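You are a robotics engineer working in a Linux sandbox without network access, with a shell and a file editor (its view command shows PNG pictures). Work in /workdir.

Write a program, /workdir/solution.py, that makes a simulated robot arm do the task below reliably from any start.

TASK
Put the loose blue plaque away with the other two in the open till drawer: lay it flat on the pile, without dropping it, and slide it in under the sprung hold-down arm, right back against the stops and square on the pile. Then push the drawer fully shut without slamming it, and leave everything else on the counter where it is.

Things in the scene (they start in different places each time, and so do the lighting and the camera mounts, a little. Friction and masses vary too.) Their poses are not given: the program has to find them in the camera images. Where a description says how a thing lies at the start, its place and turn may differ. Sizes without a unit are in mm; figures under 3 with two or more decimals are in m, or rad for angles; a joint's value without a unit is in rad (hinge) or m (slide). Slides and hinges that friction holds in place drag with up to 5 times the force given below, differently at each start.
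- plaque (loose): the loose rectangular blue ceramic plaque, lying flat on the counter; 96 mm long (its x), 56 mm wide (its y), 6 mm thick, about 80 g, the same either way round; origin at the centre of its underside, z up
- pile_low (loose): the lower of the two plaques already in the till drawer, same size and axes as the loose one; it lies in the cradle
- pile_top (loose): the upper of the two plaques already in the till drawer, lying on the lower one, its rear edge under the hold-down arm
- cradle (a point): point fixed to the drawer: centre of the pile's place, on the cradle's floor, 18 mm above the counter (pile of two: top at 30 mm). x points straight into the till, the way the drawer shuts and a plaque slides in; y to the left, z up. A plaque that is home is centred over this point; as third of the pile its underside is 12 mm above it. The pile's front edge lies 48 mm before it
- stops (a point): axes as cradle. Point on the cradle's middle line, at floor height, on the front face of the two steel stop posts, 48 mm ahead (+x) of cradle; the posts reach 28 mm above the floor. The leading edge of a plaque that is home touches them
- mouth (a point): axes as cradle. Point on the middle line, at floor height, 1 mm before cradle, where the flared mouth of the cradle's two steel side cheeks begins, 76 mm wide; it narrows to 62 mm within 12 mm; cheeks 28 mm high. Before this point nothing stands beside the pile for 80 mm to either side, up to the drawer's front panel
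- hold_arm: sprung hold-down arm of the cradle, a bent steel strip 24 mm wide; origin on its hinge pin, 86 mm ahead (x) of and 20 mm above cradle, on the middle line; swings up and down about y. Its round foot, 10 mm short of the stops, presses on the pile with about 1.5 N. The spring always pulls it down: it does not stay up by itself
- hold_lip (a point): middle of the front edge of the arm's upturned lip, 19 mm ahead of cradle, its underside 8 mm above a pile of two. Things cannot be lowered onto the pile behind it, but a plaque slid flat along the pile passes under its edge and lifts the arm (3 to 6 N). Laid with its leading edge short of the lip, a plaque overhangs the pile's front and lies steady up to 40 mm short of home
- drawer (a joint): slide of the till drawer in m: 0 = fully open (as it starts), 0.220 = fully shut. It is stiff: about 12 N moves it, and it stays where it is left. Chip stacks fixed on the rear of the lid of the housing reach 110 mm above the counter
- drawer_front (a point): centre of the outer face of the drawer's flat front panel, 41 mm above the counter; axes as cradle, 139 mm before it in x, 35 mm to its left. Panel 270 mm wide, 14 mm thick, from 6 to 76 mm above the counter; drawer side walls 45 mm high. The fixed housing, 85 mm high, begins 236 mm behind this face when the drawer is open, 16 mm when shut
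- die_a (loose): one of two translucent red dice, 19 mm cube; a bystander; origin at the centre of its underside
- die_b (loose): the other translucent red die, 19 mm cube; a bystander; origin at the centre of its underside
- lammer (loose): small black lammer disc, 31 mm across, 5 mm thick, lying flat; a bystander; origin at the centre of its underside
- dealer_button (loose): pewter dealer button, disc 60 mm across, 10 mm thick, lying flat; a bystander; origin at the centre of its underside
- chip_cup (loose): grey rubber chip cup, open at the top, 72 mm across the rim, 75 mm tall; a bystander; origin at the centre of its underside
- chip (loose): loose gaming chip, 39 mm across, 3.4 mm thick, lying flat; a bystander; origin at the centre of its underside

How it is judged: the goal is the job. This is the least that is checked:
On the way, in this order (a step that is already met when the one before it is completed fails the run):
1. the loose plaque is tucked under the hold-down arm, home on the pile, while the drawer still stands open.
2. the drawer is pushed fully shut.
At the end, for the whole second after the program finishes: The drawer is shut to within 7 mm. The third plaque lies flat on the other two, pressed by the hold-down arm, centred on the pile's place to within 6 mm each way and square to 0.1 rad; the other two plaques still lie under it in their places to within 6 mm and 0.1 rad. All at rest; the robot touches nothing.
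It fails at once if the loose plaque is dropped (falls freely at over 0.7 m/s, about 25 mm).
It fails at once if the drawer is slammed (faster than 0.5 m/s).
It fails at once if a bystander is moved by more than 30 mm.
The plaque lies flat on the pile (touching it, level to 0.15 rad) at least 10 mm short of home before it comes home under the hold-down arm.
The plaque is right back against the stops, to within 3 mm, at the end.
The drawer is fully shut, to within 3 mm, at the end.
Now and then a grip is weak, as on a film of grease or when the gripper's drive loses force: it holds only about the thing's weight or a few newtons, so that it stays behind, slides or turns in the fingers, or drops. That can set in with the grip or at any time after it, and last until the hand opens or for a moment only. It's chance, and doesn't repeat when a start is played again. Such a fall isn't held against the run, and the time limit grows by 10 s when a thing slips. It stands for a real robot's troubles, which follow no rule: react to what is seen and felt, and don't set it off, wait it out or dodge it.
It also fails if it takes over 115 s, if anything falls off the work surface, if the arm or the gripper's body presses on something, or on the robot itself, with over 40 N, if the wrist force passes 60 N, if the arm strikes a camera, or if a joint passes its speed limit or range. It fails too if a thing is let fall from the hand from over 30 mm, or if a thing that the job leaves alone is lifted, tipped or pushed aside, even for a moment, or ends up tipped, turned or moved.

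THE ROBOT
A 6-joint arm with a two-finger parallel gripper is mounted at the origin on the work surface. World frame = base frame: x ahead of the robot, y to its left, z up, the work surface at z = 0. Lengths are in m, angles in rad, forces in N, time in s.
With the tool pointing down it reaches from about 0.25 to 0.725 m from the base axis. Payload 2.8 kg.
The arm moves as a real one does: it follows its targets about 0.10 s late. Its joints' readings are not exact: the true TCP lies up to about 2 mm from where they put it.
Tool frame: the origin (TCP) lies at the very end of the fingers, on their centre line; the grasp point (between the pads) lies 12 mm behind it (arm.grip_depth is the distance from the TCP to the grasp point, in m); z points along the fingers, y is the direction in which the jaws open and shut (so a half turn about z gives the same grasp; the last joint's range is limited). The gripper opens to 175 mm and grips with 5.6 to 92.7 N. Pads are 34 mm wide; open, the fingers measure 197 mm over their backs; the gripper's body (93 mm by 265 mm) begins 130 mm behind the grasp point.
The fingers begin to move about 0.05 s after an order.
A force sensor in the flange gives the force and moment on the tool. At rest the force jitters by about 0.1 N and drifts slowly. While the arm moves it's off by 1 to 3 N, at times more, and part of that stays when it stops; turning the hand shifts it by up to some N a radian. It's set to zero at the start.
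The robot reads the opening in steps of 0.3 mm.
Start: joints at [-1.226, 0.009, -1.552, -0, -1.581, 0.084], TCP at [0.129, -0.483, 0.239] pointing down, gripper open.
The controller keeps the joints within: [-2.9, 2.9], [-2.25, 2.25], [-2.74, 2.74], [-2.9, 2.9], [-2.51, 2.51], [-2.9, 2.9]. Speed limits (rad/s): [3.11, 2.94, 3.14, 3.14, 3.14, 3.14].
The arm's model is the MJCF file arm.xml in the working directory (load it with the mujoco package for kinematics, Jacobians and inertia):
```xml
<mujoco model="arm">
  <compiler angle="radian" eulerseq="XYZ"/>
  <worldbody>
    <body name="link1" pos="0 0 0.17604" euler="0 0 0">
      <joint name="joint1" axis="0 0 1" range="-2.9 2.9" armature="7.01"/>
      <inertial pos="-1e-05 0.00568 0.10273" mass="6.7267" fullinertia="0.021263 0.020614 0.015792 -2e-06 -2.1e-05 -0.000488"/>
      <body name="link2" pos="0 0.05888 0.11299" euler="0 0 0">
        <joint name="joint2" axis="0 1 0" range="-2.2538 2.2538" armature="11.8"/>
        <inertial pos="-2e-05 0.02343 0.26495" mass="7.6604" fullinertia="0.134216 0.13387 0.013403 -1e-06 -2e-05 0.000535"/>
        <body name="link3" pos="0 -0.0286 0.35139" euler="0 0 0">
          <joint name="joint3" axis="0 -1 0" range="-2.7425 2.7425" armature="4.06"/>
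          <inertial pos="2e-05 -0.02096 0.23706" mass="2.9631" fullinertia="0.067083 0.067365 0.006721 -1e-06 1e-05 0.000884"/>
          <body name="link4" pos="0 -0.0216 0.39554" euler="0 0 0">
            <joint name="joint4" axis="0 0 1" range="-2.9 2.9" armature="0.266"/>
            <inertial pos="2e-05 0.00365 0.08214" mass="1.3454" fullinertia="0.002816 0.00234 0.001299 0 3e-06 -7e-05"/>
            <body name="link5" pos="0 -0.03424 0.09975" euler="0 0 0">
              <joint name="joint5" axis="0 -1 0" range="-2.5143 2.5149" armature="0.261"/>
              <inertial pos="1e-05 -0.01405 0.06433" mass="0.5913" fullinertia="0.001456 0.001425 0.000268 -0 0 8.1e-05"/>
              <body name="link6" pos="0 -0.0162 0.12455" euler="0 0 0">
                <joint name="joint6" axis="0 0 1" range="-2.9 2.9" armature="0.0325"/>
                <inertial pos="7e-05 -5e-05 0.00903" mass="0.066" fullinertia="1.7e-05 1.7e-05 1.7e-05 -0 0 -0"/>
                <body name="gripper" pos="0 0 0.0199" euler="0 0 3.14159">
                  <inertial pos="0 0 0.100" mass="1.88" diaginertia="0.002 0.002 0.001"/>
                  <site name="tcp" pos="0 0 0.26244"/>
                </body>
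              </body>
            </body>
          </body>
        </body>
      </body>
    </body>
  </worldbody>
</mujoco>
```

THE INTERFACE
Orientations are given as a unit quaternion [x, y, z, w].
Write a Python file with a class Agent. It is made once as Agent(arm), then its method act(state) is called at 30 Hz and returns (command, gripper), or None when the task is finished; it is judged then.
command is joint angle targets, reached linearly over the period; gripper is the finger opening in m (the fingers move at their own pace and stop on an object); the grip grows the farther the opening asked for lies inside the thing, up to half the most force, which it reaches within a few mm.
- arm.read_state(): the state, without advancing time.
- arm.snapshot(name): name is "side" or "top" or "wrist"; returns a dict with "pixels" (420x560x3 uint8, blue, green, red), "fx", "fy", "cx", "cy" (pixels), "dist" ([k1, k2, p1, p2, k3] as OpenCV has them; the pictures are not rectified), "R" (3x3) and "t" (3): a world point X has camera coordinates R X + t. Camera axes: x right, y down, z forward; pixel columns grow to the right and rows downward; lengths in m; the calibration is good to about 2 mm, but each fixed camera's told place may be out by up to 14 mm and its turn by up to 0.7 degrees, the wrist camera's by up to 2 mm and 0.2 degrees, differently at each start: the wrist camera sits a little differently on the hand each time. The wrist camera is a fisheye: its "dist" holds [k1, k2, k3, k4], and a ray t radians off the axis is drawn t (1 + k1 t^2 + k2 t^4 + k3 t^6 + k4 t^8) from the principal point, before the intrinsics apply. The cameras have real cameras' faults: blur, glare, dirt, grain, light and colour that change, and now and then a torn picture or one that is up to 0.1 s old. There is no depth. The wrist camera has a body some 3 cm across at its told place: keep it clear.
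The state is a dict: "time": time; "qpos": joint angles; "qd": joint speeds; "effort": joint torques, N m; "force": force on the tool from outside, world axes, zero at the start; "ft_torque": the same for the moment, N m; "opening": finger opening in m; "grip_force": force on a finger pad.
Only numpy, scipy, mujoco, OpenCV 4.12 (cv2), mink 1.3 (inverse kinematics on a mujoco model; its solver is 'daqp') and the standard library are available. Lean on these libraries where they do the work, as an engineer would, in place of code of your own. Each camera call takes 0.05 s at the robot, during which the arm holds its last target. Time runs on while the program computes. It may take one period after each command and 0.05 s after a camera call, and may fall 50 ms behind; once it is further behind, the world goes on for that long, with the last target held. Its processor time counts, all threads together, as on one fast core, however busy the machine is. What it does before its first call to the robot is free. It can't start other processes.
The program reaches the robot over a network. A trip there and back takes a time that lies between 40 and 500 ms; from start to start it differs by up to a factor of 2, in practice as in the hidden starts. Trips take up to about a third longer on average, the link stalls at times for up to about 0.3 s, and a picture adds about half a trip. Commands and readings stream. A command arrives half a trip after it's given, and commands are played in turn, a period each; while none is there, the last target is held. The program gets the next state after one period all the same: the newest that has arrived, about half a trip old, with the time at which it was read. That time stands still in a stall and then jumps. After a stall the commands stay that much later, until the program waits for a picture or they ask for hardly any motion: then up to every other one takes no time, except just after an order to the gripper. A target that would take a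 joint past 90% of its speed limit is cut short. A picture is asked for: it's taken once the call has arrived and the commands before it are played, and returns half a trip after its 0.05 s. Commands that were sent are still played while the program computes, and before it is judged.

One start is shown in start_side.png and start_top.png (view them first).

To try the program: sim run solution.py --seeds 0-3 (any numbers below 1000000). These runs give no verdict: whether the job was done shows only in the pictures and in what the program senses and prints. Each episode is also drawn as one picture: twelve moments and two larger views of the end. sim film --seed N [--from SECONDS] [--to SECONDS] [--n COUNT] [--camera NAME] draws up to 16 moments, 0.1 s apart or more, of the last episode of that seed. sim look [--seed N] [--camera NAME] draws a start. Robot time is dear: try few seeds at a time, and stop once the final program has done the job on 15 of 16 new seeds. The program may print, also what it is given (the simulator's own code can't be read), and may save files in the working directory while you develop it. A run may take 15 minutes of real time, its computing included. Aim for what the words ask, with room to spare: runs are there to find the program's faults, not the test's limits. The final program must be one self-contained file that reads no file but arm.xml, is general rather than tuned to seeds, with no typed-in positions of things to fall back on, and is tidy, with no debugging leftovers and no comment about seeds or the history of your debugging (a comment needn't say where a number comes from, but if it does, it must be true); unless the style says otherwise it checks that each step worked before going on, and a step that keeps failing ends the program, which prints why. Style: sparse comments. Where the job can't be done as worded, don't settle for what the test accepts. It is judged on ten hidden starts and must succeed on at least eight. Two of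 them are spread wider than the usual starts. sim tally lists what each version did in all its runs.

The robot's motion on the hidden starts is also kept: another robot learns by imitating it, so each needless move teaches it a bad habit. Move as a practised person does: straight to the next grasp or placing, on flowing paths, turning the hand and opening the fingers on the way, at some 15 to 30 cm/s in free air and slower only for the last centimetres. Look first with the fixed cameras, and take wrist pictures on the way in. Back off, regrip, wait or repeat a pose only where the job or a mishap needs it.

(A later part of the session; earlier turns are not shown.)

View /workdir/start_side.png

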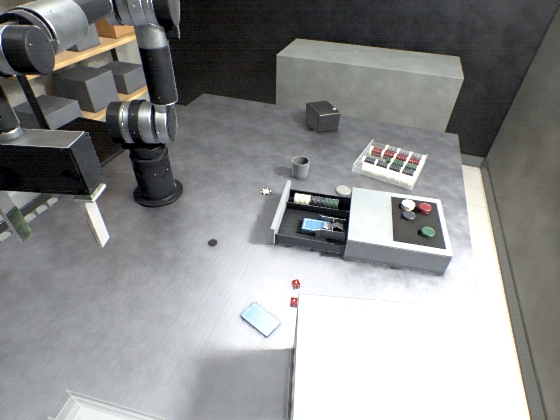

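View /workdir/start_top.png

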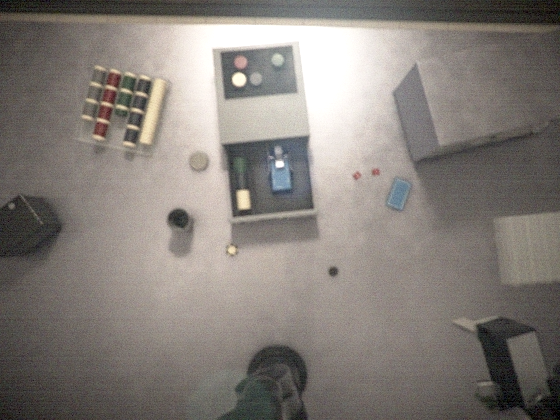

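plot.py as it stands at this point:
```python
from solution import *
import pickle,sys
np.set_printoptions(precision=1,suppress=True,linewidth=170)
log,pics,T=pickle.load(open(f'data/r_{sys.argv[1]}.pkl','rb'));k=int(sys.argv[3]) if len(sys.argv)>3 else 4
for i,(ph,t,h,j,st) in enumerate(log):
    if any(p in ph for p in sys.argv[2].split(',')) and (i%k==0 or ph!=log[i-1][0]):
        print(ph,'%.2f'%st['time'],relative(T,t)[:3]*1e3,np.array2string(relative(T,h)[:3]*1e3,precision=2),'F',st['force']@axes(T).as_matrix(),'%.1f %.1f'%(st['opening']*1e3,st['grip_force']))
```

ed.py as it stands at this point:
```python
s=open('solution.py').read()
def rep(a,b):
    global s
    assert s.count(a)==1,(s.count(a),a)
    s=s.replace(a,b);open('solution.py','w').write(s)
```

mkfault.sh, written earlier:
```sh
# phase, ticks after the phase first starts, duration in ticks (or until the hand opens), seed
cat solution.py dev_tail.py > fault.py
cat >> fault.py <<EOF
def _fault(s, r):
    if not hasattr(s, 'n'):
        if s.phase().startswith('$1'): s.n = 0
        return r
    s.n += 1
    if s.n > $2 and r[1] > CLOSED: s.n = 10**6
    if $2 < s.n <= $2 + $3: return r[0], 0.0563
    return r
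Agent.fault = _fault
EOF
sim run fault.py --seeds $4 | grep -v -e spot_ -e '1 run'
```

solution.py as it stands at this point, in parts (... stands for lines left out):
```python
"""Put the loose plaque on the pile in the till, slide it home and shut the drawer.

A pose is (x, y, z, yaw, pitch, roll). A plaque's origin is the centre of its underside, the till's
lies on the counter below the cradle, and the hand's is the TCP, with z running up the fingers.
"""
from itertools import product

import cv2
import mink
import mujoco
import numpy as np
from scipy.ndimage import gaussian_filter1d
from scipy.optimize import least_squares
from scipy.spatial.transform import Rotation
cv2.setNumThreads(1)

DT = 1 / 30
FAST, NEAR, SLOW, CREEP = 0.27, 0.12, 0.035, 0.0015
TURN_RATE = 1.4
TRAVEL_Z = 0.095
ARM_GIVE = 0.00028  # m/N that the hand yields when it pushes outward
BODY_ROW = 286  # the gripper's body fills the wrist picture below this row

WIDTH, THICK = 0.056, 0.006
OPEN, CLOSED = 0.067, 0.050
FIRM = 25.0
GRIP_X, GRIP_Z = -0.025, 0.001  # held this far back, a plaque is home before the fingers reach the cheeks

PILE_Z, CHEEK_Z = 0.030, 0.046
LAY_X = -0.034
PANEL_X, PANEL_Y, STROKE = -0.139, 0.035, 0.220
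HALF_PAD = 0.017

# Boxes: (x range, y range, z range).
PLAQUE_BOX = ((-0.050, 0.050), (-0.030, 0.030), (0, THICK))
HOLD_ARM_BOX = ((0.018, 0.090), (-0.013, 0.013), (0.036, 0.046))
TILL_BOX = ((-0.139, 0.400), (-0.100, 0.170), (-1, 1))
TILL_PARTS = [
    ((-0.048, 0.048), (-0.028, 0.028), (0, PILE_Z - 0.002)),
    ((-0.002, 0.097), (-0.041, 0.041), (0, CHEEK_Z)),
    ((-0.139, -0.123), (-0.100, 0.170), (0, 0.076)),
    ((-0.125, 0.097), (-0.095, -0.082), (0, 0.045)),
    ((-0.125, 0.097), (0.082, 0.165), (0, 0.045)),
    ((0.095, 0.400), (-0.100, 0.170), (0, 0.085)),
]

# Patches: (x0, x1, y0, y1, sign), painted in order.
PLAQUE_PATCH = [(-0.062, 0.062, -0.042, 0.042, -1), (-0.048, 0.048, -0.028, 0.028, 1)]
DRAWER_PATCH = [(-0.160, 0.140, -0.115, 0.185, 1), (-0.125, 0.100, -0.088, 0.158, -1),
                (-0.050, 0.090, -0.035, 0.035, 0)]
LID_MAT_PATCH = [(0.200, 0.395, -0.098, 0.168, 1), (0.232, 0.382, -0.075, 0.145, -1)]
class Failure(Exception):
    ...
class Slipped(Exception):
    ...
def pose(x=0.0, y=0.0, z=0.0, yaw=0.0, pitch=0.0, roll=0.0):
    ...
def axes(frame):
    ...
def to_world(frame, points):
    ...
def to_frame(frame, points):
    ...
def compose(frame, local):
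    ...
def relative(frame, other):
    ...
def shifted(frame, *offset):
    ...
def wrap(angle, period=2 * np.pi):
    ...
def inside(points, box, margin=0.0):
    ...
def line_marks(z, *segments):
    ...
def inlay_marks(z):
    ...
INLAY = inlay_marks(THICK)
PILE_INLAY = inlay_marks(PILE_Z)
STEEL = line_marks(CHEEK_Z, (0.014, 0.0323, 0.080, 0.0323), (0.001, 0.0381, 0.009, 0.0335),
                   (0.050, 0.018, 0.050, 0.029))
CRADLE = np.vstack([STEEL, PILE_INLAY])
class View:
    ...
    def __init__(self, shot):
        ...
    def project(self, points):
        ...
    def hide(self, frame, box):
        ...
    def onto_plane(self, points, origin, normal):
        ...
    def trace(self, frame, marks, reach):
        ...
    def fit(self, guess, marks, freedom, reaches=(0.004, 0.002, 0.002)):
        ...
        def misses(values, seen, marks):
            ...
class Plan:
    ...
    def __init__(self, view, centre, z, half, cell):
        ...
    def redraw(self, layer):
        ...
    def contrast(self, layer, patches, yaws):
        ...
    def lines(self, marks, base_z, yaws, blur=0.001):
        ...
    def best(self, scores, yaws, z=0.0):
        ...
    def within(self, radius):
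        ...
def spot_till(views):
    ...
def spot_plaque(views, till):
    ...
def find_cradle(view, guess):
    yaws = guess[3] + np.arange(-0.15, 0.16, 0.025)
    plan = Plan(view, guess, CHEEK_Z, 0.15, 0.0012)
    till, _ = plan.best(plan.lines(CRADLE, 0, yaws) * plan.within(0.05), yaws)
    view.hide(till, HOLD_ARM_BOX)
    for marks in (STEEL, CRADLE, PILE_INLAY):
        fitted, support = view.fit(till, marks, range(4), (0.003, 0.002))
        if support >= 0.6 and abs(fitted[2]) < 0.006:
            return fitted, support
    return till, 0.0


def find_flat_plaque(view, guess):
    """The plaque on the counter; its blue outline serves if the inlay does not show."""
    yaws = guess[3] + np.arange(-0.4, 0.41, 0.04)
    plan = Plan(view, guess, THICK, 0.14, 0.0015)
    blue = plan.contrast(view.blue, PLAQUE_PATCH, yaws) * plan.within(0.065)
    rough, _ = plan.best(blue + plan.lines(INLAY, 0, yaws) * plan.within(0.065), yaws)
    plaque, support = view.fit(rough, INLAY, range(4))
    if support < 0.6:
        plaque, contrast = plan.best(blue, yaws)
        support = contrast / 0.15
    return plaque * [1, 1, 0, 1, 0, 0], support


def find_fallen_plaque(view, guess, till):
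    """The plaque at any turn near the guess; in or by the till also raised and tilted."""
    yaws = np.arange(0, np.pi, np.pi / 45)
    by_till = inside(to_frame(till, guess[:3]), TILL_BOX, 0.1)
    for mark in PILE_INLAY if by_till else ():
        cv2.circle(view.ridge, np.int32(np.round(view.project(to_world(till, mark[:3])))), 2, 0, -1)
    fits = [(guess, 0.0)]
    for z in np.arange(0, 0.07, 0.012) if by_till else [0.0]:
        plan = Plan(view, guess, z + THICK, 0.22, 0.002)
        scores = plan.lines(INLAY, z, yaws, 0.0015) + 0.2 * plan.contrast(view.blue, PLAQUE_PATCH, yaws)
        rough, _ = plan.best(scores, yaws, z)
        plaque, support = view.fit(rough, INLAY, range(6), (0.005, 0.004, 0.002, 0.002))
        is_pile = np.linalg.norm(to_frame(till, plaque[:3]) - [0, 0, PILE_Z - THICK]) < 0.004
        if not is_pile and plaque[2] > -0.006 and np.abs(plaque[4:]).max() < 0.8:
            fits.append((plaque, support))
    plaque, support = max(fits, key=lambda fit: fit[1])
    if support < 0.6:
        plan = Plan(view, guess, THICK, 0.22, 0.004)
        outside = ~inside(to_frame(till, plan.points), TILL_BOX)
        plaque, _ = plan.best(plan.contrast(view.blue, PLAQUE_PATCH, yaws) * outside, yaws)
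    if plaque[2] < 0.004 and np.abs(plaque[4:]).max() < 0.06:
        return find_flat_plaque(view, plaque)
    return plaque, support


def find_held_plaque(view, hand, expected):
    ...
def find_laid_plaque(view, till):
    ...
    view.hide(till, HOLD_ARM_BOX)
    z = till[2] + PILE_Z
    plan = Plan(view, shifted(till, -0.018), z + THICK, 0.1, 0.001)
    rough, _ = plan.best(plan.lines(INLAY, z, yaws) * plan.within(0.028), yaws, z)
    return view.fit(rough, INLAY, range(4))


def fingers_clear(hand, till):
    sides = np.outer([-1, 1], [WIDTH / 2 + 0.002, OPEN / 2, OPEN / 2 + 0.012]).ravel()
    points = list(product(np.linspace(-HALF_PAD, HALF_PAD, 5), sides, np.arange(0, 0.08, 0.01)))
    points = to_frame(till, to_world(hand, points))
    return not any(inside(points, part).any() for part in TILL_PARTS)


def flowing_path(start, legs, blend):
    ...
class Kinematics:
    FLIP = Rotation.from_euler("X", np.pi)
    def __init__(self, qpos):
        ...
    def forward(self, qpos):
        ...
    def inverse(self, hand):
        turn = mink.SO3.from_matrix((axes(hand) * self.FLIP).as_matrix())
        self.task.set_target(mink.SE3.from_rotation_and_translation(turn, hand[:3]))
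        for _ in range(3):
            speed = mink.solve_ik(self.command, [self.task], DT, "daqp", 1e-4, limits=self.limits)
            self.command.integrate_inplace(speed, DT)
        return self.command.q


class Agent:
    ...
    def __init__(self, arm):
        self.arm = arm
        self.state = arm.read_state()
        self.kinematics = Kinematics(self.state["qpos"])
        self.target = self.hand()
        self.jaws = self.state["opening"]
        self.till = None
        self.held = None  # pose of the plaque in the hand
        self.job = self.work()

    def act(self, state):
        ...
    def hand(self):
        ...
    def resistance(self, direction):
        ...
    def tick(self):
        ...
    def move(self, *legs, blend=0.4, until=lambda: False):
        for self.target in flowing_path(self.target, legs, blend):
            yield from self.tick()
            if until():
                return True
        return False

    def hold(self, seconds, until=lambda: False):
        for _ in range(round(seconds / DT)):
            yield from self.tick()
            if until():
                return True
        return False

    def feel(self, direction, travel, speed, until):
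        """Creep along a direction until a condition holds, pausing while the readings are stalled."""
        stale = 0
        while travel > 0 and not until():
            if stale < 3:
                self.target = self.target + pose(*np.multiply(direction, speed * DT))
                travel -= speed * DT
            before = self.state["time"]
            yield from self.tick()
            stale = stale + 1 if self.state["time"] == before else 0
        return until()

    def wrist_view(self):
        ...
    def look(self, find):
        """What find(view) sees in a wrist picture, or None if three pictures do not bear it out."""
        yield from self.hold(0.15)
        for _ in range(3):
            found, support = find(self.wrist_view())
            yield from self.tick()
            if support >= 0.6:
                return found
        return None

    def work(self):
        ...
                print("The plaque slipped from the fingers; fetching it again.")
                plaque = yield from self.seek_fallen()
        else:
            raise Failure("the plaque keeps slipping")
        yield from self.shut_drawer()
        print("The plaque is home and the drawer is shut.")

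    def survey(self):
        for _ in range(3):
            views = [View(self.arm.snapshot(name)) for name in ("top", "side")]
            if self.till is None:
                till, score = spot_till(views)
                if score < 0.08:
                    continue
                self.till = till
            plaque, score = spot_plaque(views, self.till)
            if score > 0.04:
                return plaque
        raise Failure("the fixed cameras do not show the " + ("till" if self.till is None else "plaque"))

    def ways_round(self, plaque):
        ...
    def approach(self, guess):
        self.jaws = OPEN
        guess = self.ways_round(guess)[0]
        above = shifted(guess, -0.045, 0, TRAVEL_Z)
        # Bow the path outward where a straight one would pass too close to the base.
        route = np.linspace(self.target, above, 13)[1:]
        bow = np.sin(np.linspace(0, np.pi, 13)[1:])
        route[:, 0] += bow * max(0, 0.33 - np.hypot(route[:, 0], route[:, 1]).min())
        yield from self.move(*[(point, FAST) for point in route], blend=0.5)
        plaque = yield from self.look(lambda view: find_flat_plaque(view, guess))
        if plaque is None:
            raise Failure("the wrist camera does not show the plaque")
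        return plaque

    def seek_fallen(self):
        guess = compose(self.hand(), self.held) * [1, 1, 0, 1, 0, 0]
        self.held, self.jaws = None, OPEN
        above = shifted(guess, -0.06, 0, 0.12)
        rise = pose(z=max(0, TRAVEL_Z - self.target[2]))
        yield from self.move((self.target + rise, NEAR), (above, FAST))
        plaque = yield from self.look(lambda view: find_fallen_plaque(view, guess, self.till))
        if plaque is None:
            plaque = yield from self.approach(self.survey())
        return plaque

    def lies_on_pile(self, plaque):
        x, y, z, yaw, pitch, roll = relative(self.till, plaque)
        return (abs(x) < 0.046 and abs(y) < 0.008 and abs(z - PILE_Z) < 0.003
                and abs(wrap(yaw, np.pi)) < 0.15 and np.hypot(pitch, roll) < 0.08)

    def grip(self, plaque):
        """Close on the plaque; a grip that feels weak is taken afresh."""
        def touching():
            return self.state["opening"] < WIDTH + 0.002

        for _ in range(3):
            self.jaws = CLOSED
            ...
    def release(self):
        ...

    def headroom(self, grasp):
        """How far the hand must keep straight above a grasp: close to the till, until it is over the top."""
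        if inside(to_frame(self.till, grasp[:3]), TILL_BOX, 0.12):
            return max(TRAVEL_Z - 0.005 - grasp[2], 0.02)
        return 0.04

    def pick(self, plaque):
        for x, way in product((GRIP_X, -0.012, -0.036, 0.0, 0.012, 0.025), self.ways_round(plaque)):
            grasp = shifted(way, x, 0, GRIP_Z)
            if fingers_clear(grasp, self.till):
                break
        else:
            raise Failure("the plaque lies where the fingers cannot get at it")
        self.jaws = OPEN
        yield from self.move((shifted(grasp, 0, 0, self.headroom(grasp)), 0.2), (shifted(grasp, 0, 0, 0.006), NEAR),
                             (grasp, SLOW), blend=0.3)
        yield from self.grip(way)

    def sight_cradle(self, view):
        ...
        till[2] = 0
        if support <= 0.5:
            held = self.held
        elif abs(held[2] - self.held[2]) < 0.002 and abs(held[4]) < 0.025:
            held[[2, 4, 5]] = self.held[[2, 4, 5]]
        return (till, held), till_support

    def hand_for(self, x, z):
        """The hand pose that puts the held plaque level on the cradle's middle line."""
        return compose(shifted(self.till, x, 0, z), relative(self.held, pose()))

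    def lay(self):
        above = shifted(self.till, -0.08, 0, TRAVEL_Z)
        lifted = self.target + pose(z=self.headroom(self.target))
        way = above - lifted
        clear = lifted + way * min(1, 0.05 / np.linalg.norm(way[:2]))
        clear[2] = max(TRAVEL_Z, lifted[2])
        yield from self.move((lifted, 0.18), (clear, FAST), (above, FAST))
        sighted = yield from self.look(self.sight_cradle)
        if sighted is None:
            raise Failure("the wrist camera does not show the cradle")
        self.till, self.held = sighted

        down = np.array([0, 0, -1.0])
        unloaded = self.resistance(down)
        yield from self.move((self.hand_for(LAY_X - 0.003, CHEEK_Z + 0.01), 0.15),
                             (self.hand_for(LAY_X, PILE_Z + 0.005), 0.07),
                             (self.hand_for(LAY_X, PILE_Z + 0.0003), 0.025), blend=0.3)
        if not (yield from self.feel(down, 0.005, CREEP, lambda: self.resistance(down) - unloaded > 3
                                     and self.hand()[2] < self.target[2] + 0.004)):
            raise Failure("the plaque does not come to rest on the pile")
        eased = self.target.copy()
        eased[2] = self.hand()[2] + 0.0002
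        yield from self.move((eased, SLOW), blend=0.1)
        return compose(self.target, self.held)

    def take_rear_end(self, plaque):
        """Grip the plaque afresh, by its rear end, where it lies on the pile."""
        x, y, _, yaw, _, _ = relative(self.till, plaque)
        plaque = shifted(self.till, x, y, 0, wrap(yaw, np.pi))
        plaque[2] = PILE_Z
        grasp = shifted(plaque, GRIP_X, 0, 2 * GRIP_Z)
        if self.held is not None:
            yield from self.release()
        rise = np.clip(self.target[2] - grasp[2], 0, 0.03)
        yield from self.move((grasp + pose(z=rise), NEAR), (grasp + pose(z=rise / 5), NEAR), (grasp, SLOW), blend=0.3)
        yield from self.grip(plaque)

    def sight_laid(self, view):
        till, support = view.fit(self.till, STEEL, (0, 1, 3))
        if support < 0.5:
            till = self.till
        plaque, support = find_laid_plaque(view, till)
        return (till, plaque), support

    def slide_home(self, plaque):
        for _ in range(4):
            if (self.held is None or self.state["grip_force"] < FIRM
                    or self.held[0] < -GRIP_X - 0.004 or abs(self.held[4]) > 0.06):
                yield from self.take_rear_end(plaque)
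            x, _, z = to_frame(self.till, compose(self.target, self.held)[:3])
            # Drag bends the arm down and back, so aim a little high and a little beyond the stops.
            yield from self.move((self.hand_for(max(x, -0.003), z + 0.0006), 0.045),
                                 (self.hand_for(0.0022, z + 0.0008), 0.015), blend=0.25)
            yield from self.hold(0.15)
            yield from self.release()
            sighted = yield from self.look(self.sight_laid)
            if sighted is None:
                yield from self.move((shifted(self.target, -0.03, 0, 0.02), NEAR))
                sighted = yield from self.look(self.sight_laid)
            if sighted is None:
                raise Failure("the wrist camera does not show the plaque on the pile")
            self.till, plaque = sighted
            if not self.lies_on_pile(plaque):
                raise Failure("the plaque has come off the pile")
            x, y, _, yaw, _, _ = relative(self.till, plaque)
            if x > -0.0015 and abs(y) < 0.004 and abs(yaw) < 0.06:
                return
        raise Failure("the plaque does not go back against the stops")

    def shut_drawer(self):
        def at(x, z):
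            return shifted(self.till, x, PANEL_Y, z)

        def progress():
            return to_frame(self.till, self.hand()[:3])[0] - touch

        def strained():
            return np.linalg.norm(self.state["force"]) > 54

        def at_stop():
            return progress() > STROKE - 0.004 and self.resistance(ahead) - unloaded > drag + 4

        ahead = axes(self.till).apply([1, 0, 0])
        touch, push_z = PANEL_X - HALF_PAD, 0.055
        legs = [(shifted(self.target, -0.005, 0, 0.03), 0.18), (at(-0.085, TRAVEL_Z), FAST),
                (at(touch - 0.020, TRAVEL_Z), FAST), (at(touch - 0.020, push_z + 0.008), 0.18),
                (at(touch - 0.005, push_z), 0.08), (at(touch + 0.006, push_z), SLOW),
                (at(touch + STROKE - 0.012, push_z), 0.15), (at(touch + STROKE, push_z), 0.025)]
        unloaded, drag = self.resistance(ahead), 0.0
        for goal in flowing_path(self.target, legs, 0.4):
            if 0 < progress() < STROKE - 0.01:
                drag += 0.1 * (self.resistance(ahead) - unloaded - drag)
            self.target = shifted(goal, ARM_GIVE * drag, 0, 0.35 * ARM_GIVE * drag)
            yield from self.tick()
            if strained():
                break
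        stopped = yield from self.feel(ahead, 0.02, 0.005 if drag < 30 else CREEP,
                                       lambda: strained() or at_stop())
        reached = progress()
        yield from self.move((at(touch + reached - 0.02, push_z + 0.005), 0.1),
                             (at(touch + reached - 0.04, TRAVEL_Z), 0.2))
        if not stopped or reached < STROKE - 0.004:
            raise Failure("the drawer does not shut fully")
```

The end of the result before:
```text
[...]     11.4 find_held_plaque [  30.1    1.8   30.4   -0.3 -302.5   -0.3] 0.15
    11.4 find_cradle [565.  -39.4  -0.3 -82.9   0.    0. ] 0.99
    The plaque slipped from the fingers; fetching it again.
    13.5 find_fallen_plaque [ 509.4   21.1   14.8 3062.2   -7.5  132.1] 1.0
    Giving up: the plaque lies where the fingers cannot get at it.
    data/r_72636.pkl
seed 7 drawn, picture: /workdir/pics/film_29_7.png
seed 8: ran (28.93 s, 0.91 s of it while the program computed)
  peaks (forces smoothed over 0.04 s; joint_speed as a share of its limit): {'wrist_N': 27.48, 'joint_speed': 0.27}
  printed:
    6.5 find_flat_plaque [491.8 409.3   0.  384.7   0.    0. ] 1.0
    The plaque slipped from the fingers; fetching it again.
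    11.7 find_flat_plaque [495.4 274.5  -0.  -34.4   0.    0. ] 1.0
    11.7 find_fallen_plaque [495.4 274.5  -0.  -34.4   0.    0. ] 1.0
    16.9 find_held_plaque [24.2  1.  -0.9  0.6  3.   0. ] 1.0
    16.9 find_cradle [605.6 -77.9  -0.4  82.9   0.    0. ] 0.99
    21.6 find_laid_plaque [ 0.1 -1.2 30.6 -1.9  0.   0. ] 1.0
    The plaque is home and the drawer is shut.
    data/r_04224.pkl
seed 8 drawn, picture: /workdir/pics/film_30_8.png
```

```bash
cd /workdir; sim film --seed 11 --from 17 --to 19.5 --n 9 --camera wrist; python plot.py 30696 pick,slide 5 | tail -62
```

View /workdir/pics/film_26_11.png

```text
picture: /workdir/pics/part_0_11.png
pick/move 6.72 [-130.5  412.1   94.9] [-130.17  412.11   96.2 ] F [ 1.4 -0.8 -0.3] 67.0 0.0
pick/move 6.82 [-129.2  410.8   90.5] [-130.28  412.27   96.19] F [ 1.7 -0.3 -0. ] 67.0 0.0
pick/move 6.98 [-121.4  403.1   64.2] [-130.51  412.18   95.4 ] F [ 2.1 -0.8 -0. ] 67.0 0.0
pick/move 7.15 [-115.   396.8   36.7] [-130.57  412.13   95.06] F [ 1.7 -0.7  0.5] 67.0 0.0
pick/move 7.32 [-114.5  396.4   16.3] [-129.66  412.43   90.77] F [1.  0.8 3.6] 67.0 0.0
pick/move 7.48 [-114.5  396.4    4. ] [-122.44  403.92   61.93] F [-0.2 -0.2  0.7] 67.0 0.0
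pick/move 7.65 [-114.5  396.4    1.1] [-116.14  396.72   33.83] F [ 1.3  0.7 -0.2] 67.0 0.0
pick/grip/hold 7.75 [-114.5  396.4    1. ] [-115.12  396.42   21.62] F [ 1.7  0.4 -0.2] 67.0 0.0
pick/grip/hold 7.81 [-114.5  396.4    1. ] [-114.99  396.57   15.3 ] F [ 2.1 -0.1 -0.4] 67.0 0.0
pick/grip/hold 7.98 [-114.5  396.4    1. ] [-115.17  396.37    3.11] F [ 0.9  0.8 -0.6] 67.0 0.0
pick/grip/hold 8.14 [-114.5  396.4    1. ] [-114.7   396.79    1.41] F [1.3 0.1 0.2] 67.0 0.0
pick/move 15.82 [-92.5   0.2 119.9] [-92.46   0.06 120.01] F [ 3.6 -0.3  0.3] 67.0 0.0
pick/move 15.93 [-93.8   2.5 116. ] [-92.46   0.06 120.01] F [ 3.7 -0.3  0.2] 67.0 0.0
pick/move 16.09 [-100.    15.    92.9] [-92.47   0.05 120.01] F [ 3.7 -0.3  0.1] 67.0 0.0
pick/move 16.26 [-98.4  18.7  71.5] [-92.58   0.03 119.9 ] F [ 4.  -0.8  0.2] 67.0 0.0
pick/move 16.43 [-93.7  18.5  52.1] [-93.44   1.25 110.65] F [ 6.1 -1.   2.1] 67.0 0.0
pick/move 16.59 [-89.1  18.3  32.9] [-103.13   12.44   88.52] F [ 1.  -2.8 -0.9] 67.0 0.0
pick/move 16.76 [-86.4  18.2  21.6] [-101.84   19.4    71.25] F [ 3.3 -1.4  0.1] 67.0 0.0
pick/move 16.92 [-85.7  18.2  19. ] [-95.09  20.22  52.28] F [ 3.7 -0.1  0.7] 67.0 0.0
pick/grip/hold 17.02 [-85.7  18.2  19. ] [-91.94  19.18  39.71] F [ 4.6 -0.1  0.3] 67.0 0.0
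pick/grip/hold 17.09 [-85.7  18.2  19. ] [-89.88  18.53  31.26] F [ 2.8 -0.3 -0.2] 67.0 0.0
pick/grip/hold 17.26 [-85.7  18.2  19. ] [-87.21  17.83  20.31] F [ 3.  -0.6 -0.5] 67.0 0.0
pick/grip/hold 17.43 [-85.7  18.2  19. ] [-85.75  18.19  19.13] F [ 3.  -0.1  0.3] 67.0 0.0
slide_home/take_rear_end/release/hold 21.57 [-46.3  -0.5  28.4] [-46.2   -0.45  28.16] F [ 1.5 -0.8  4. ] 55.6 47.6
slide_home/take_rear_end/release/hold 21.74 [-46.3  -0.5  28.4] [-46.2   -0.46  28.11] F [ 0.7 -0.2  8. ] 55.6 47.9
slide_home/take_rear_end/move 21.77 [-46.4  -0.5  28.4] [-46.2   -0.46  28.11] F [ 0.8 -0.2  8. ] 55.6 47.9
slide_home/take_rear_end/move 21.90 [-51.   -0.5  29.8] [-46.2   -0.46  28.09] F [ 0.8 -0.3  9. ] 55.6 48.0
slide_home/take_rear_end/move 22.07 [-58.5  -0.6  32. ] [-46.2   -0.46  28.  ] F [ 3.3 -0.1  1. ] 64.0 0.0
slide_home/take_rear_end/grip/hold 22.16 [-58.7  -0.6  32. ] [-46.2   -0.45  28.  ] F [ 3.  -0.1  1. ] 66.7 0.0
slide_home/take_rear_end/grip/hold 22.24 [-58.7  -0.6  32. ] [-46.25  -0.47  27.96] F [3.4 0.4 1.1] 67.0 0.0
slide_home/take_rear_end/grip/hold 22.41 [-58.7  -0.6  32. ] [-53.19  -2.52  27.17] F [ 3.6  0.  -0.6] 67.0 0.0
slide_home/take_rear_end/grip/hold 22.57 [-58.7  -0.6  32. ] [-58.73  -2.03  31.86] F [ 3.  -0.5  0.3] 67.0 0.0
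slide_home/move 22.70 [-58.6  -0.6  32. ] [-58.74  -1.19  32.48] F [ 3.1 -0.7 -0. ] 55.1 46.4
slide_home/move 22.73 [-58.4  -0.6  32. ] [-58.76  -1.09  32.48] F [ 3.6 -0.7 -0.1] 55.1 46.3
slide_home/move 22.90 [-52.7  -0.6  32.1] [-58.76  -0.71  32.49] F [ 3.6 -0.5 -0.2] 55.1 46.3
slide_home/move 23.07 [-45.2  -0.5  32.3] [-58.71  -0.51  32.49] F [ 3.4 -0.7 -0.1] 55.1 46.3
slide_home/move 23.23 [-37.7  -0.5  32.4] [-58.47  -0.41  32.34] F [-0.4 -1.1  9.3] 55.1 46.3
slide_home/move 23.40 [-30.3  -0.5  32.6] [-52.11   1.58  32.4 ] F [ 0.3 -3.2  6.7] 55.1 46.3
slide_home/move 23.57 [-26.   -0.5  32.7] [-46.13   1.63  32.39] F [-3.8 -4.7 10.8] 55.1 46.3
slide_home/move 23.74 [-23.5  -0.5  32.8] [-38.47   1.65  32.4 ] F [-4.4 -4.6 10.5] 55.1 46.3
slide_home/move 23.91 [-22.5  -0.5  32.8] [-30.94   1.71  32.4 ] F [-2.7 -4.3  9.4] 55.1 46.3
slide_home/hold 23.97 [-22.5  -0.5  32.8] [-29.01   1.7   32.39] F [-2.9 -4.4  9.6] 55.1 46.3
slide_home/hold 24.07 [-22.5  -0.5  32.8] [-27.01   1.72  32.4 ] F [-1.9 -4.6  9. ] 55.1 46.3
slide_home/release/hold 24.10 [-22.5  -0.5  32.8] [-26.52   1.72  32.4 ] F [-1.9 -4.8  8. ] 55.1 46.3
slide_home/release/hold 24.23 [-22.5  -0.5  32.8] [-24.95   1.71  32.4 ] F [-4.9 -2.7  9.3] 55.1 46.3
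slide_home/look/hold 24.30 [-22.5  -0.5  32.8] [-24.94   1.69  32.39] F [-6.6 -1.9 10.8] 55.1 46.3
slide_home/look/hold 24.40 [-22.5  -0.5  32.8] [-24.94   1.69  32.38] F [-7.  -1.9 10.7] 55.1 46.3
slide_home/look 24.43 [-22.5  -0.5  32.8] [-22.64  -0.17  32.69] F [-6.7 -2.2 10.3] 55.1 46.3
```

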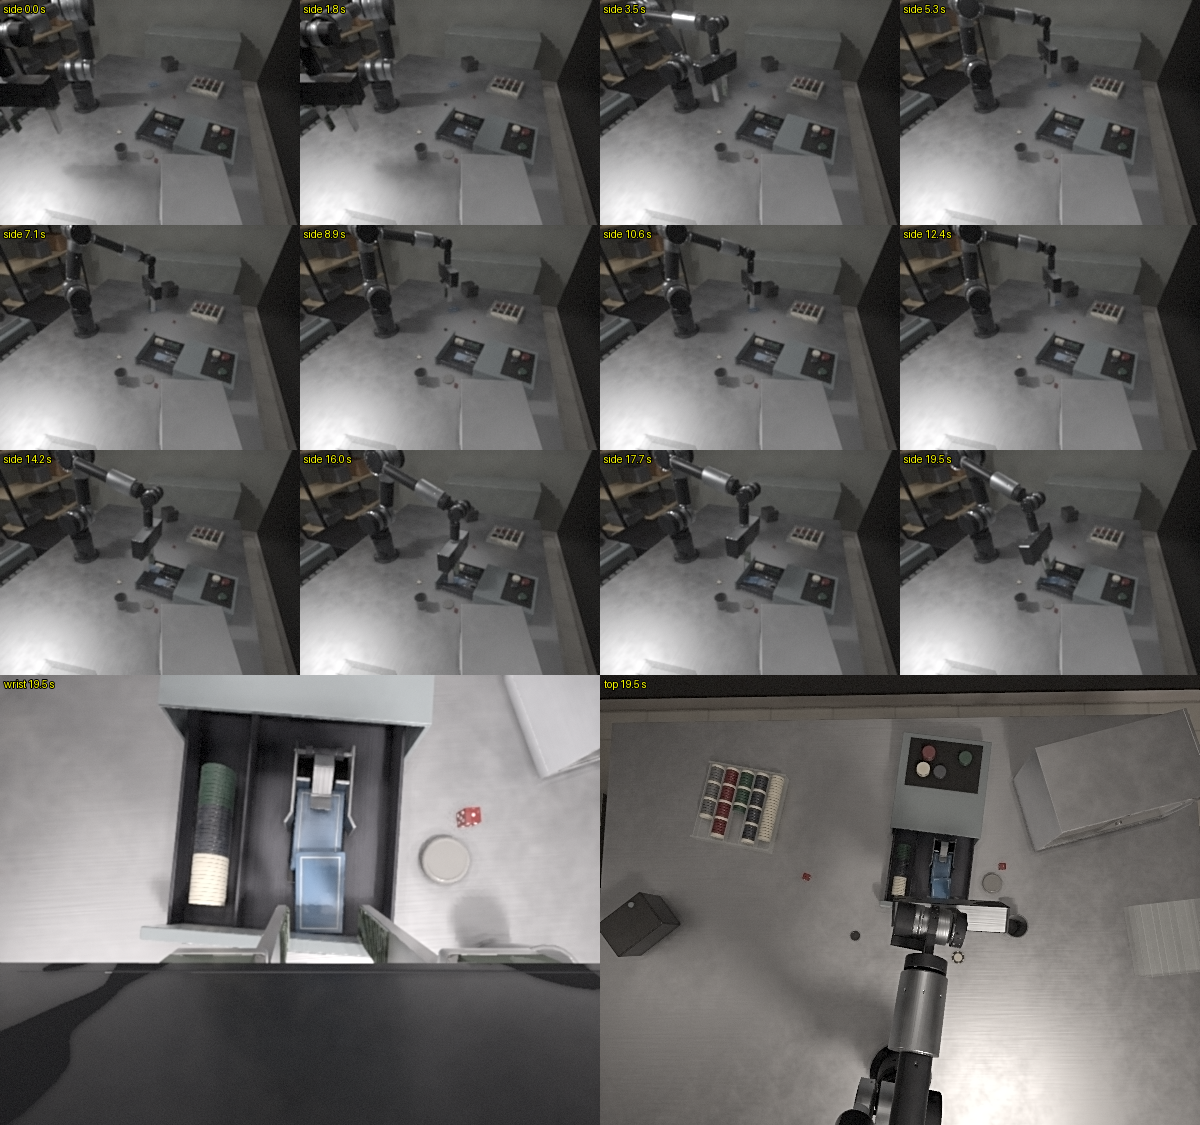

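```bash
cd /workdir; python - <<'E'
import ed
from ed import rep
def between(a,b,new):
    i=ed.s.index(a);j=ed.s.index(b,i) if b else len(ed.s)
    rep(ed.s[i:j],new)
rep("from itertools","from collections import deque\nfrom itertools")
between("TILL_PARTS = [","    ((-0.139, -0.123)",'''CRADLE_PARTS = [
    ((-0.048, 0.048), (-0.028, 0.028), (0, PILE_Z - 0.002)),
    ((-0.002, 0.097), (-0.041, 0.041), (0, CHEEK_Z)),
]
TILL_WALLS = [
''')
rep("(-0.139, -0.123)","(-0.139, -0.125)")
rep("(-0.095, -0.082)","(-0.091, -0.086)")
rep("(0.082, 0.165)","(0.082, 0.161)")
between("def find_flat_plaque","def find_fallen",'''def find_flat_plaque(view, guess):
    """The plaque on the counter; its blue outline is second best if the inlay does not show."""
    yaws = np.arange(0, np.pi, np.pi / 18)
    plan = Plan(view, guess, THICK, 0.16, 0.004)
    guess, _ = plan.best(plan.contrast(view.blue, PLAQUE_PATCH, yaws) * plan.within(0.08), yaws)
    yaws = guess[3] + np.arange(-0.32, 0.33, 0.04)
    plan = Plan(view, guess, THICK, 0.108, 0.0015)
    blue = plan.contrast(view.blue, PLAQUE_PATCH, yaws) * plan.within(0.05)
    rough, _ = plan.best(blue + plan.lines(INLAY, 0, yaws) * plan.within(0.05), yaws)
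    plaque, support = view.fit(rough, INLAY, range(4))
    if support < PASSABLE:
        plaque, contrast = plan.best(blue, yaws)
        support = PASSABLE if contrast > 0.08 else 0.0
    return plaque * [1, 1, 0, 1, 0, 0], support


''')
rep("BODY_ROW =","SURE, PASSABLE = 0.7, 0.5  # share of a line model that a picture must bear out\nBODY_ROW =")
rep("if support >= 0.6 and abs","if support >= SURE and abs")
rep("plan.within(0.05), yaws)\n    view.hide","plan.within(0.06), yaws)\n    view.hide")
rep("CHEEK_Z, 0.15, 0.0012","CHEEK_Z, 0.154, 0.0012")
rep('''    if support < 0.6:
        plan = Plan''','''    if support < PASSABLE:
        plan = Plan''')
rep("> 0.75:","> SURE:")
rep("def fingers_clear(hand, till):","def fingers_clear(hand, till, margin):")
rep("    return not any(inside(points, part).any() for part in TILL_PARTS)",
'''    return not (any(inside(points, part).any() for part in CRADLE_PARTS)
                or any(inside(points, wall, margin).any() for wall in TILL_WALLS))''')
rep("        self.till = None\n","        self.till = None  # moves with the drawer\n        self.open_till = None\n")
between("        for _ in range(3):\n            found, support","    def survey",'''        sightings = []
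        for _ in range(3):
            sightings.append(find(self.wrist_view()))
            yield from self.tick()
            if sightings[-1][1] >= SURE:
                break
        found, support = max(sightings, key=lambda sighting: sighting[1])
        return found if support >= PASSABLE else None

    def adopt(self, till, plaque):
        """Take over a sighting of the cradle; its apparent height is the camera's error, also for the plaque."""
        error = pose(z=till[2])
        self.till = till - error
        if self.open_till is None:
            self.open_till = self.till
        return plaque - error

    def work(self):
        plaque = yield from self.approach(self.survey())
        for _ in range(5):
            try:
                if not self.lies_on_pile(plaque):
                    yield from self.pick(plaque)
                    plaque = yield from self.lay()
                yield from self.slide_home(plaque)
                break
            except Slipped:
                print("The plaque slipped from the fingers; fetching it again.")
                plaque = yield from self.seek_fallen()
        else:
            raise Failure("the plaque keeps slipping")
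        yield from self.shut_drawer()
        print("The plaque is home and the drawer is shut.")

''')
rep('''            raise Failure("the wrist camera does not show the plaque")
''','''            raise Failure("the wrist camera does not show the plaque")
        if self.open_till is None:  # the fixed cameras misplace till and plaque much alike
            self.till = self.till + pose(*np.clip(plaque[:2] - guess[:2], -0.012, 0.012))
''')
between("    def seek_fallen","    def lies_on_pile",'''    def seek_fallen(self):
        def sight(view):
            till, till_support = find_cradle(view, self.till)
            plaque, support = find_fallen_plaque(view, guess, till if till_support else self.till)
            return (till if till_support else None, plaque), support

        guess = shifted(self.hand(), -GRIP_X) * [1, 1, 0, 1, 0, 0]
        self.held, self.jaws = None, OPEN
        rise = pose(z=max(0, TRAVEL_Z - self.target[2]))
        yield from self.move((self.target + rise, 0.18), (shifted(guess, -0.055, 0, TRAVEL_Z + 0.015), FAST))
        sighted = yield from self.look(sight)
        if sighted is None:
            return (yield from self.approach(self.survey()))
        till, plaque = sighted
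        corrected = plaque if till is None else self.adopt(till, plaque)
        return plaque if plaque[2] == 0 else corrected

''')
between("    def pick(self","    def hand_for",'''    def choose_grasp(self, plaque):
        z = GRIP_Z if plaque[2] == 0 else 2 * GRIP_Z
        places = (GRIP_X, -0.034, -0.012, 0.0, 0.012, 0.025)
        for margin, x, way in product((0.01, 0.005, 0.0), places, self.ways_round(plaque)):
            if fingers_clear(shifted(way, x, 0, z), self.till, margin):
                return way, shifted(way, x, 0, z)
        raise Failure("the plaque lies where the fingers cannot get at it")

    def pick(self, plaque):
        plaque, grasp = self.choose_grasp(plaque)
        above = (shifted(grasp, 0, 0, self.headroom(grasp)), 0.2)
        if plaque[2] == 0:
            yield from self.move(above, (shifted(grasp, 0, 0, 0.006), NEAR), (grasp, SLOW), blend=0.3)
        else:  # in the drawer there is no room to cut the corner
            yield from self.move(above, blend=0.5)
            yield from self.move((shifted(grasp, 0, 0, 0.008), 0.07), (grasp, 0.02))
        yield from self.grip(plaque)

    def sight_cradle(self, view):
        """Cradle and held plaque from one picture, so that the camera's own errors cancel."""
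        held, support = find_held_plaque(view, self.hand(), self.held)
        view.hide(compose(self.hand(), held if support >= PASSABLE else self.held), PLAQUE_BOX)
        till, till_support = find_cradle(view, self.till)
        if support < PASSABLE:
            held, support = self.held + pose(z=till[2]), PASSABLE
        return (till, held), min(support, till_support)

''')
rep("return max(TRAVEL_Z - 0.005 - grasp[2], 0.02)","return max(TRAVEL_Z - 0.005 - grasp[2], 0.02) + 0.05 * np.hypot(*grasp[4:])")
between("        self.till, self.held = sighted","    def take_rear_end",'''        held = self.adopt(*sighted)
        if abs(held[2] - self.held[2]) < 0.002 and abs(held[4]) < 0.035:
            held[[2, 4, 5]] = self.held[[2, 4, 5]]  # not moved: the grasp gives these better than the picture
        self.held = held

        def landed():
            return self.resistance(down) - unloaded > 3 and self.hand()[2] < self.target[2] + 0.004

        down = np.array([0, 0, -1.0])
        unloaded = self.resistance(down)
        yield from self.move((self.hand_for(LAY_X - 0.003, CHEEK_Z + 0.01), 0.15),
                             (self.hand_for(LAY_X - 0.001, PILE_Z + 0.005), 0.07),
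                             (self.hand_for(LAY_X, PILE_Z + 0.0003), 0.025), blend=0.3)
        if not (yield from self.feel(down, 0.005, CREEP, lambda: landed() or self.state["grip_force"] < FIRM)):
            yield from self.release()
            raise Slipped
        if landed():
            yield from self.move((self.target + pose(z=self.hand()[2] + 0.0005 - self.target[2]), SLOW), blend=0.1)
        return compose(self.target, self.held)

    def fit_to_slide(self):
        """Whether the plaque is held firmly, level and by its rear end, as taken from the counter."""
        return (self.held is not None and self.state["grip_force"] > FIRM and self.held[0] > -GRIP_X - 0.004
                and abs(self.held[2] + GRIP_Z) < 0.0005 and abs(self.held[4]) < 0.02)

''')
between("    def sight_laid",None,'''    def sight_laid(self, view):
        till, support = view.fit(self.till, STEEL, range(4))
        if support < PASSABLE:
            till, support = find_cradle(view, self.till)
        if support < PASSABLE:
            till = self.till
        plaque, support = find_laid_plaque(view, till)
        return (till, plaque), support

    def slide_home(self, plaque):
        for _ in range(4):
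            if not self.fit_to_slide():
                yield from self.take_rear_end(plaque)
            x, _, z = to_frame(self.till, compose(self.target, self.held)[:3])
            # Drag bends the arm down and back, so aim a little high and a little beyond the stops.
            yield from self.move((self.hand_for(max(x, -0.003), z + 0.0006), 0.045),
                                 (self.hand_for(0.002, z + 0.0007), 0.015), blend=0.25)
            yield from self.hold(0.15)
            yield from self.release()
            sighted = yield from self.look(self.sight_laid)
            if sighted is None:
                yield from self.move((shifted(self.target, -0.03, 0, 0.02), NEAR))
                sighted = yield from self.look(self.sight_laid)
            plaque = None if sighted is None else self.adopt(*sighted)
            if plaque is None or not self.lies_on_pile(plaque):
                raise Slipped
            x, y, _, yaw, _, _ = relative(self.till, plaque)
            if x > -0.0015 and abs(y) < 0.004 and abs(yaw) < 0.06:
                return
        raise Failure("the plaque does not go back against the stops")

    def shut_drawer(self):
        """Push the front panel with the sides of the fingers until the drawer is felt to stop."""
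        def at(x, z):
            return shifted(self.till, x, PANEL_Y, z)

        def reached():
            return to_frame(self.till, self.hand()[:3])[0]

        def strained():
            return np.linalg.norm(self.state["force"] - unloaded) > 54

        def push():
            return (unloaded - self.state["force"]) @ ahead

        def at_stop():
            trail.append((self.state["time"], reached()))
            elapsed, moved = np.subtract(trail[-1], trail[0])
            return reached() > shut - 0.005 and elapsed > 0.15 and moved < 0.3 * creep * elapsed and push() > drag + 3

        ahead = axes(self.till).apply([1, 0, 0])
        touch, push_z = PANEL_X - HALF_PAD, 0.055
        shut = touch + STROKE - relative(self.open_till, self.till)[0]
        legs = [(shifted(self.target, -0.005, 0, 0.03), 0.18), (at(-0.085, TRAVEL_Z), FAST),
                (at(touch - 0.020, TRAVEL_Z), FAST), (at(touch - 0.020, push_z + 0.008), 0.18),
                (at(touch - 0.005, push_z), 0.08), (at(touch + 0.006, push_z), SLOW),
                (at(shut - 0.012, push_z), 0.15), (at(shut - 0.001, push_z), 0.025)]
        unloaded, drag, trail = np.array(self.state["force"]), 0.0, deque(maxlen=7)
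        for goal in flowing_path(self.target, legs, 0.4):
            if touch < reached() < shut - 0.01:
                drag += 0.1 * (push() - drag)
            self.target = shifted(goal, ARM_GIVE * drag, 0, 0.35 * ARM_GIVE * drag)
            yield from self.tick()
            if strained():
                break
        creep = 0.005 if drag < 30 else CREEP
        stopped = yield from self.feel(ahead, 0.02, creep, lambda: strained() or at_stop())
        end = reached()
        yield from self.move((at(end - 0.02, push_z + 0.005), 0.1), (at(end - 0.04, TRAVEL_Z), 0.2))
        if not stopped or end < shut - 0.005:
            raise Failure("the drawer does not shut fully")
''')
rep('''        while travel > 0 and not until():
            if stale''','''        while travel > 0:
            if until():
                return True
            if stale''')
rep("        return until()\n","        return False\n")
rep('''        self.state = arm.read_state()
        self.kinematics''','''        self.state = arm.read_state()
        self.kinematics''')
E
sh mkfault.sh lay/look 0 12 11; sh mkfault.sh lay/look 22 12 9; sh mkfault.sh lay/feel 0 100 6
```

```text
seed 11: ran (42.65 s, 6.92 s of it while the program computed)
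  peaks (forces smoothed over 0.04 s; joint_speed as a share of its limit): {'wrist_N': 23.91, 'joint_speed': 0.48}
  printed:
    5.8 find_flat_plaque [391.7 434.9  -0.  684.8   0.    0. ] 1.0
    10.9 find_held_plaque [24.  -0.3 -3.   3.2 23.7  0. ] 1.0
    10.9 find_cradle [ 611.9 -131.3   -1.8 -144.5    0.     0. ] 0.99
    The plaque slipped from the fingers; fetching it again.
    13.2 find_cradle [ 611.8 -131.4   -1.3 -145.     0.     0. ] 0.99
    13.2 find_fallen_plaque [ 546.3 -127.2   52.3   -2.3 -432.   -34.2] 0.68
    15.1 find_cradle [ 611.8 -131.4   -0.9 -144.6    0.     0. ] 0.99
    15.1 find_fallen_plaque [ 546.1 -127.3   50.9   -2.2 -425.8  -33.9] 0.68
    17.2 find_cradle [ 611.8 -131.4   -0.9 -144.7    0.     0. ] 0.99
    17.2 find_fallen_plaque [ 546.  -127.3   50.    -0.5 -420.7  -39.8] 0.61
    The plaque slipped from the fingers; fetching it again.
    23.8 find_cradle [ 611.9 -131.7   -1.3 -146.4    0.     0. ] 1.0
    23.8 find_fallen_plaque [ 542.8 -127.7   23.3   -7.9 -250.2  -30.6] 0.86
    30.0 find_held_plaque [-0.4 -0.4 -3.4 -2.1  2.4 -0. ] 1.0
    30.0 find_cradle [ 611.8 -131.2   -1.1 -145.2    0.     0. ] 0.99
    35.5 find_laid_plaque [ 0.2 -0.5 30.3 -4.8  0.   0. ] 1.0
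    The plaque is home and the drawer is shut.
    data/r_03894.pkl
seed 11 drawn, picture: /workdir/pics/film_31_11.png
seed 9: ran (19.92 s, 0.55 s of it while the program computed)
  peaks (forces smoothed over 0.04 s; joint_speed as a share of its limit): {'wrist_N': 25.56, 'joint_speed': 0.28}
  printed:
    4.1 find_flat_plaque [ 468.6 -374.7    0.  1690.8    0.     0. ] 1.0
    8.4 find_held_plaque [23.6 -0.1  0.   4.1 -4.3 -0. ] 1.0
    8.4 find_cradle [621.9 -40.    0.6  79.7   0.    0. ] 0.99
    12.9 find_laid_plaque [ -0.2  -1.2  29.8 -12.9   0.    0. ] 1.0
    The plaque is home and the drawer is shut.
    data/r_20443.pkl
seed 9 drawn, picture: /workdir/pics/film_32_9.png
seed 6: ran (27.32 s, 0.68 s of it while the program computed)
  peaks (forces smoothed over 0.04 s; joint_speed as a share of its limit): {'wrist_N': 27.74, 'joint_speed': 0.25}
  printed:
    4.5 find_flat_plaque [ 533.1 -384.4    0.    -2.7    0.     0. ] 1.0
    8.9 find_held_plaque [25.  -0.   0.   1.9 14.6 -0. ] 1.0
    8.9 find_cradle [ 601.7 -109.1    0.8  -38.     0.     0. ] 0.97
    13.1 find_laid_plaque [-33.   -0.9  29.8   0.4   0.    0. ] 1.0
    16.9 find_cradle [ 611.9 -108.9    2.   -38.3    0.     0. ] 0.99
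    16.9 find_laid_plaque [-11.8  -2.8  29.6  -8.6   0.    0. ] 1.0
    20.0 find_laid_plaque [ -0.1  -1.1  29.6 -13.7   0.    0. ] 1.0
    The plaque is home and the drawer is shut.
    data/r_50269.pkl
seed 6 drawn, picture: /workdir/pics/film_33_6.png
```

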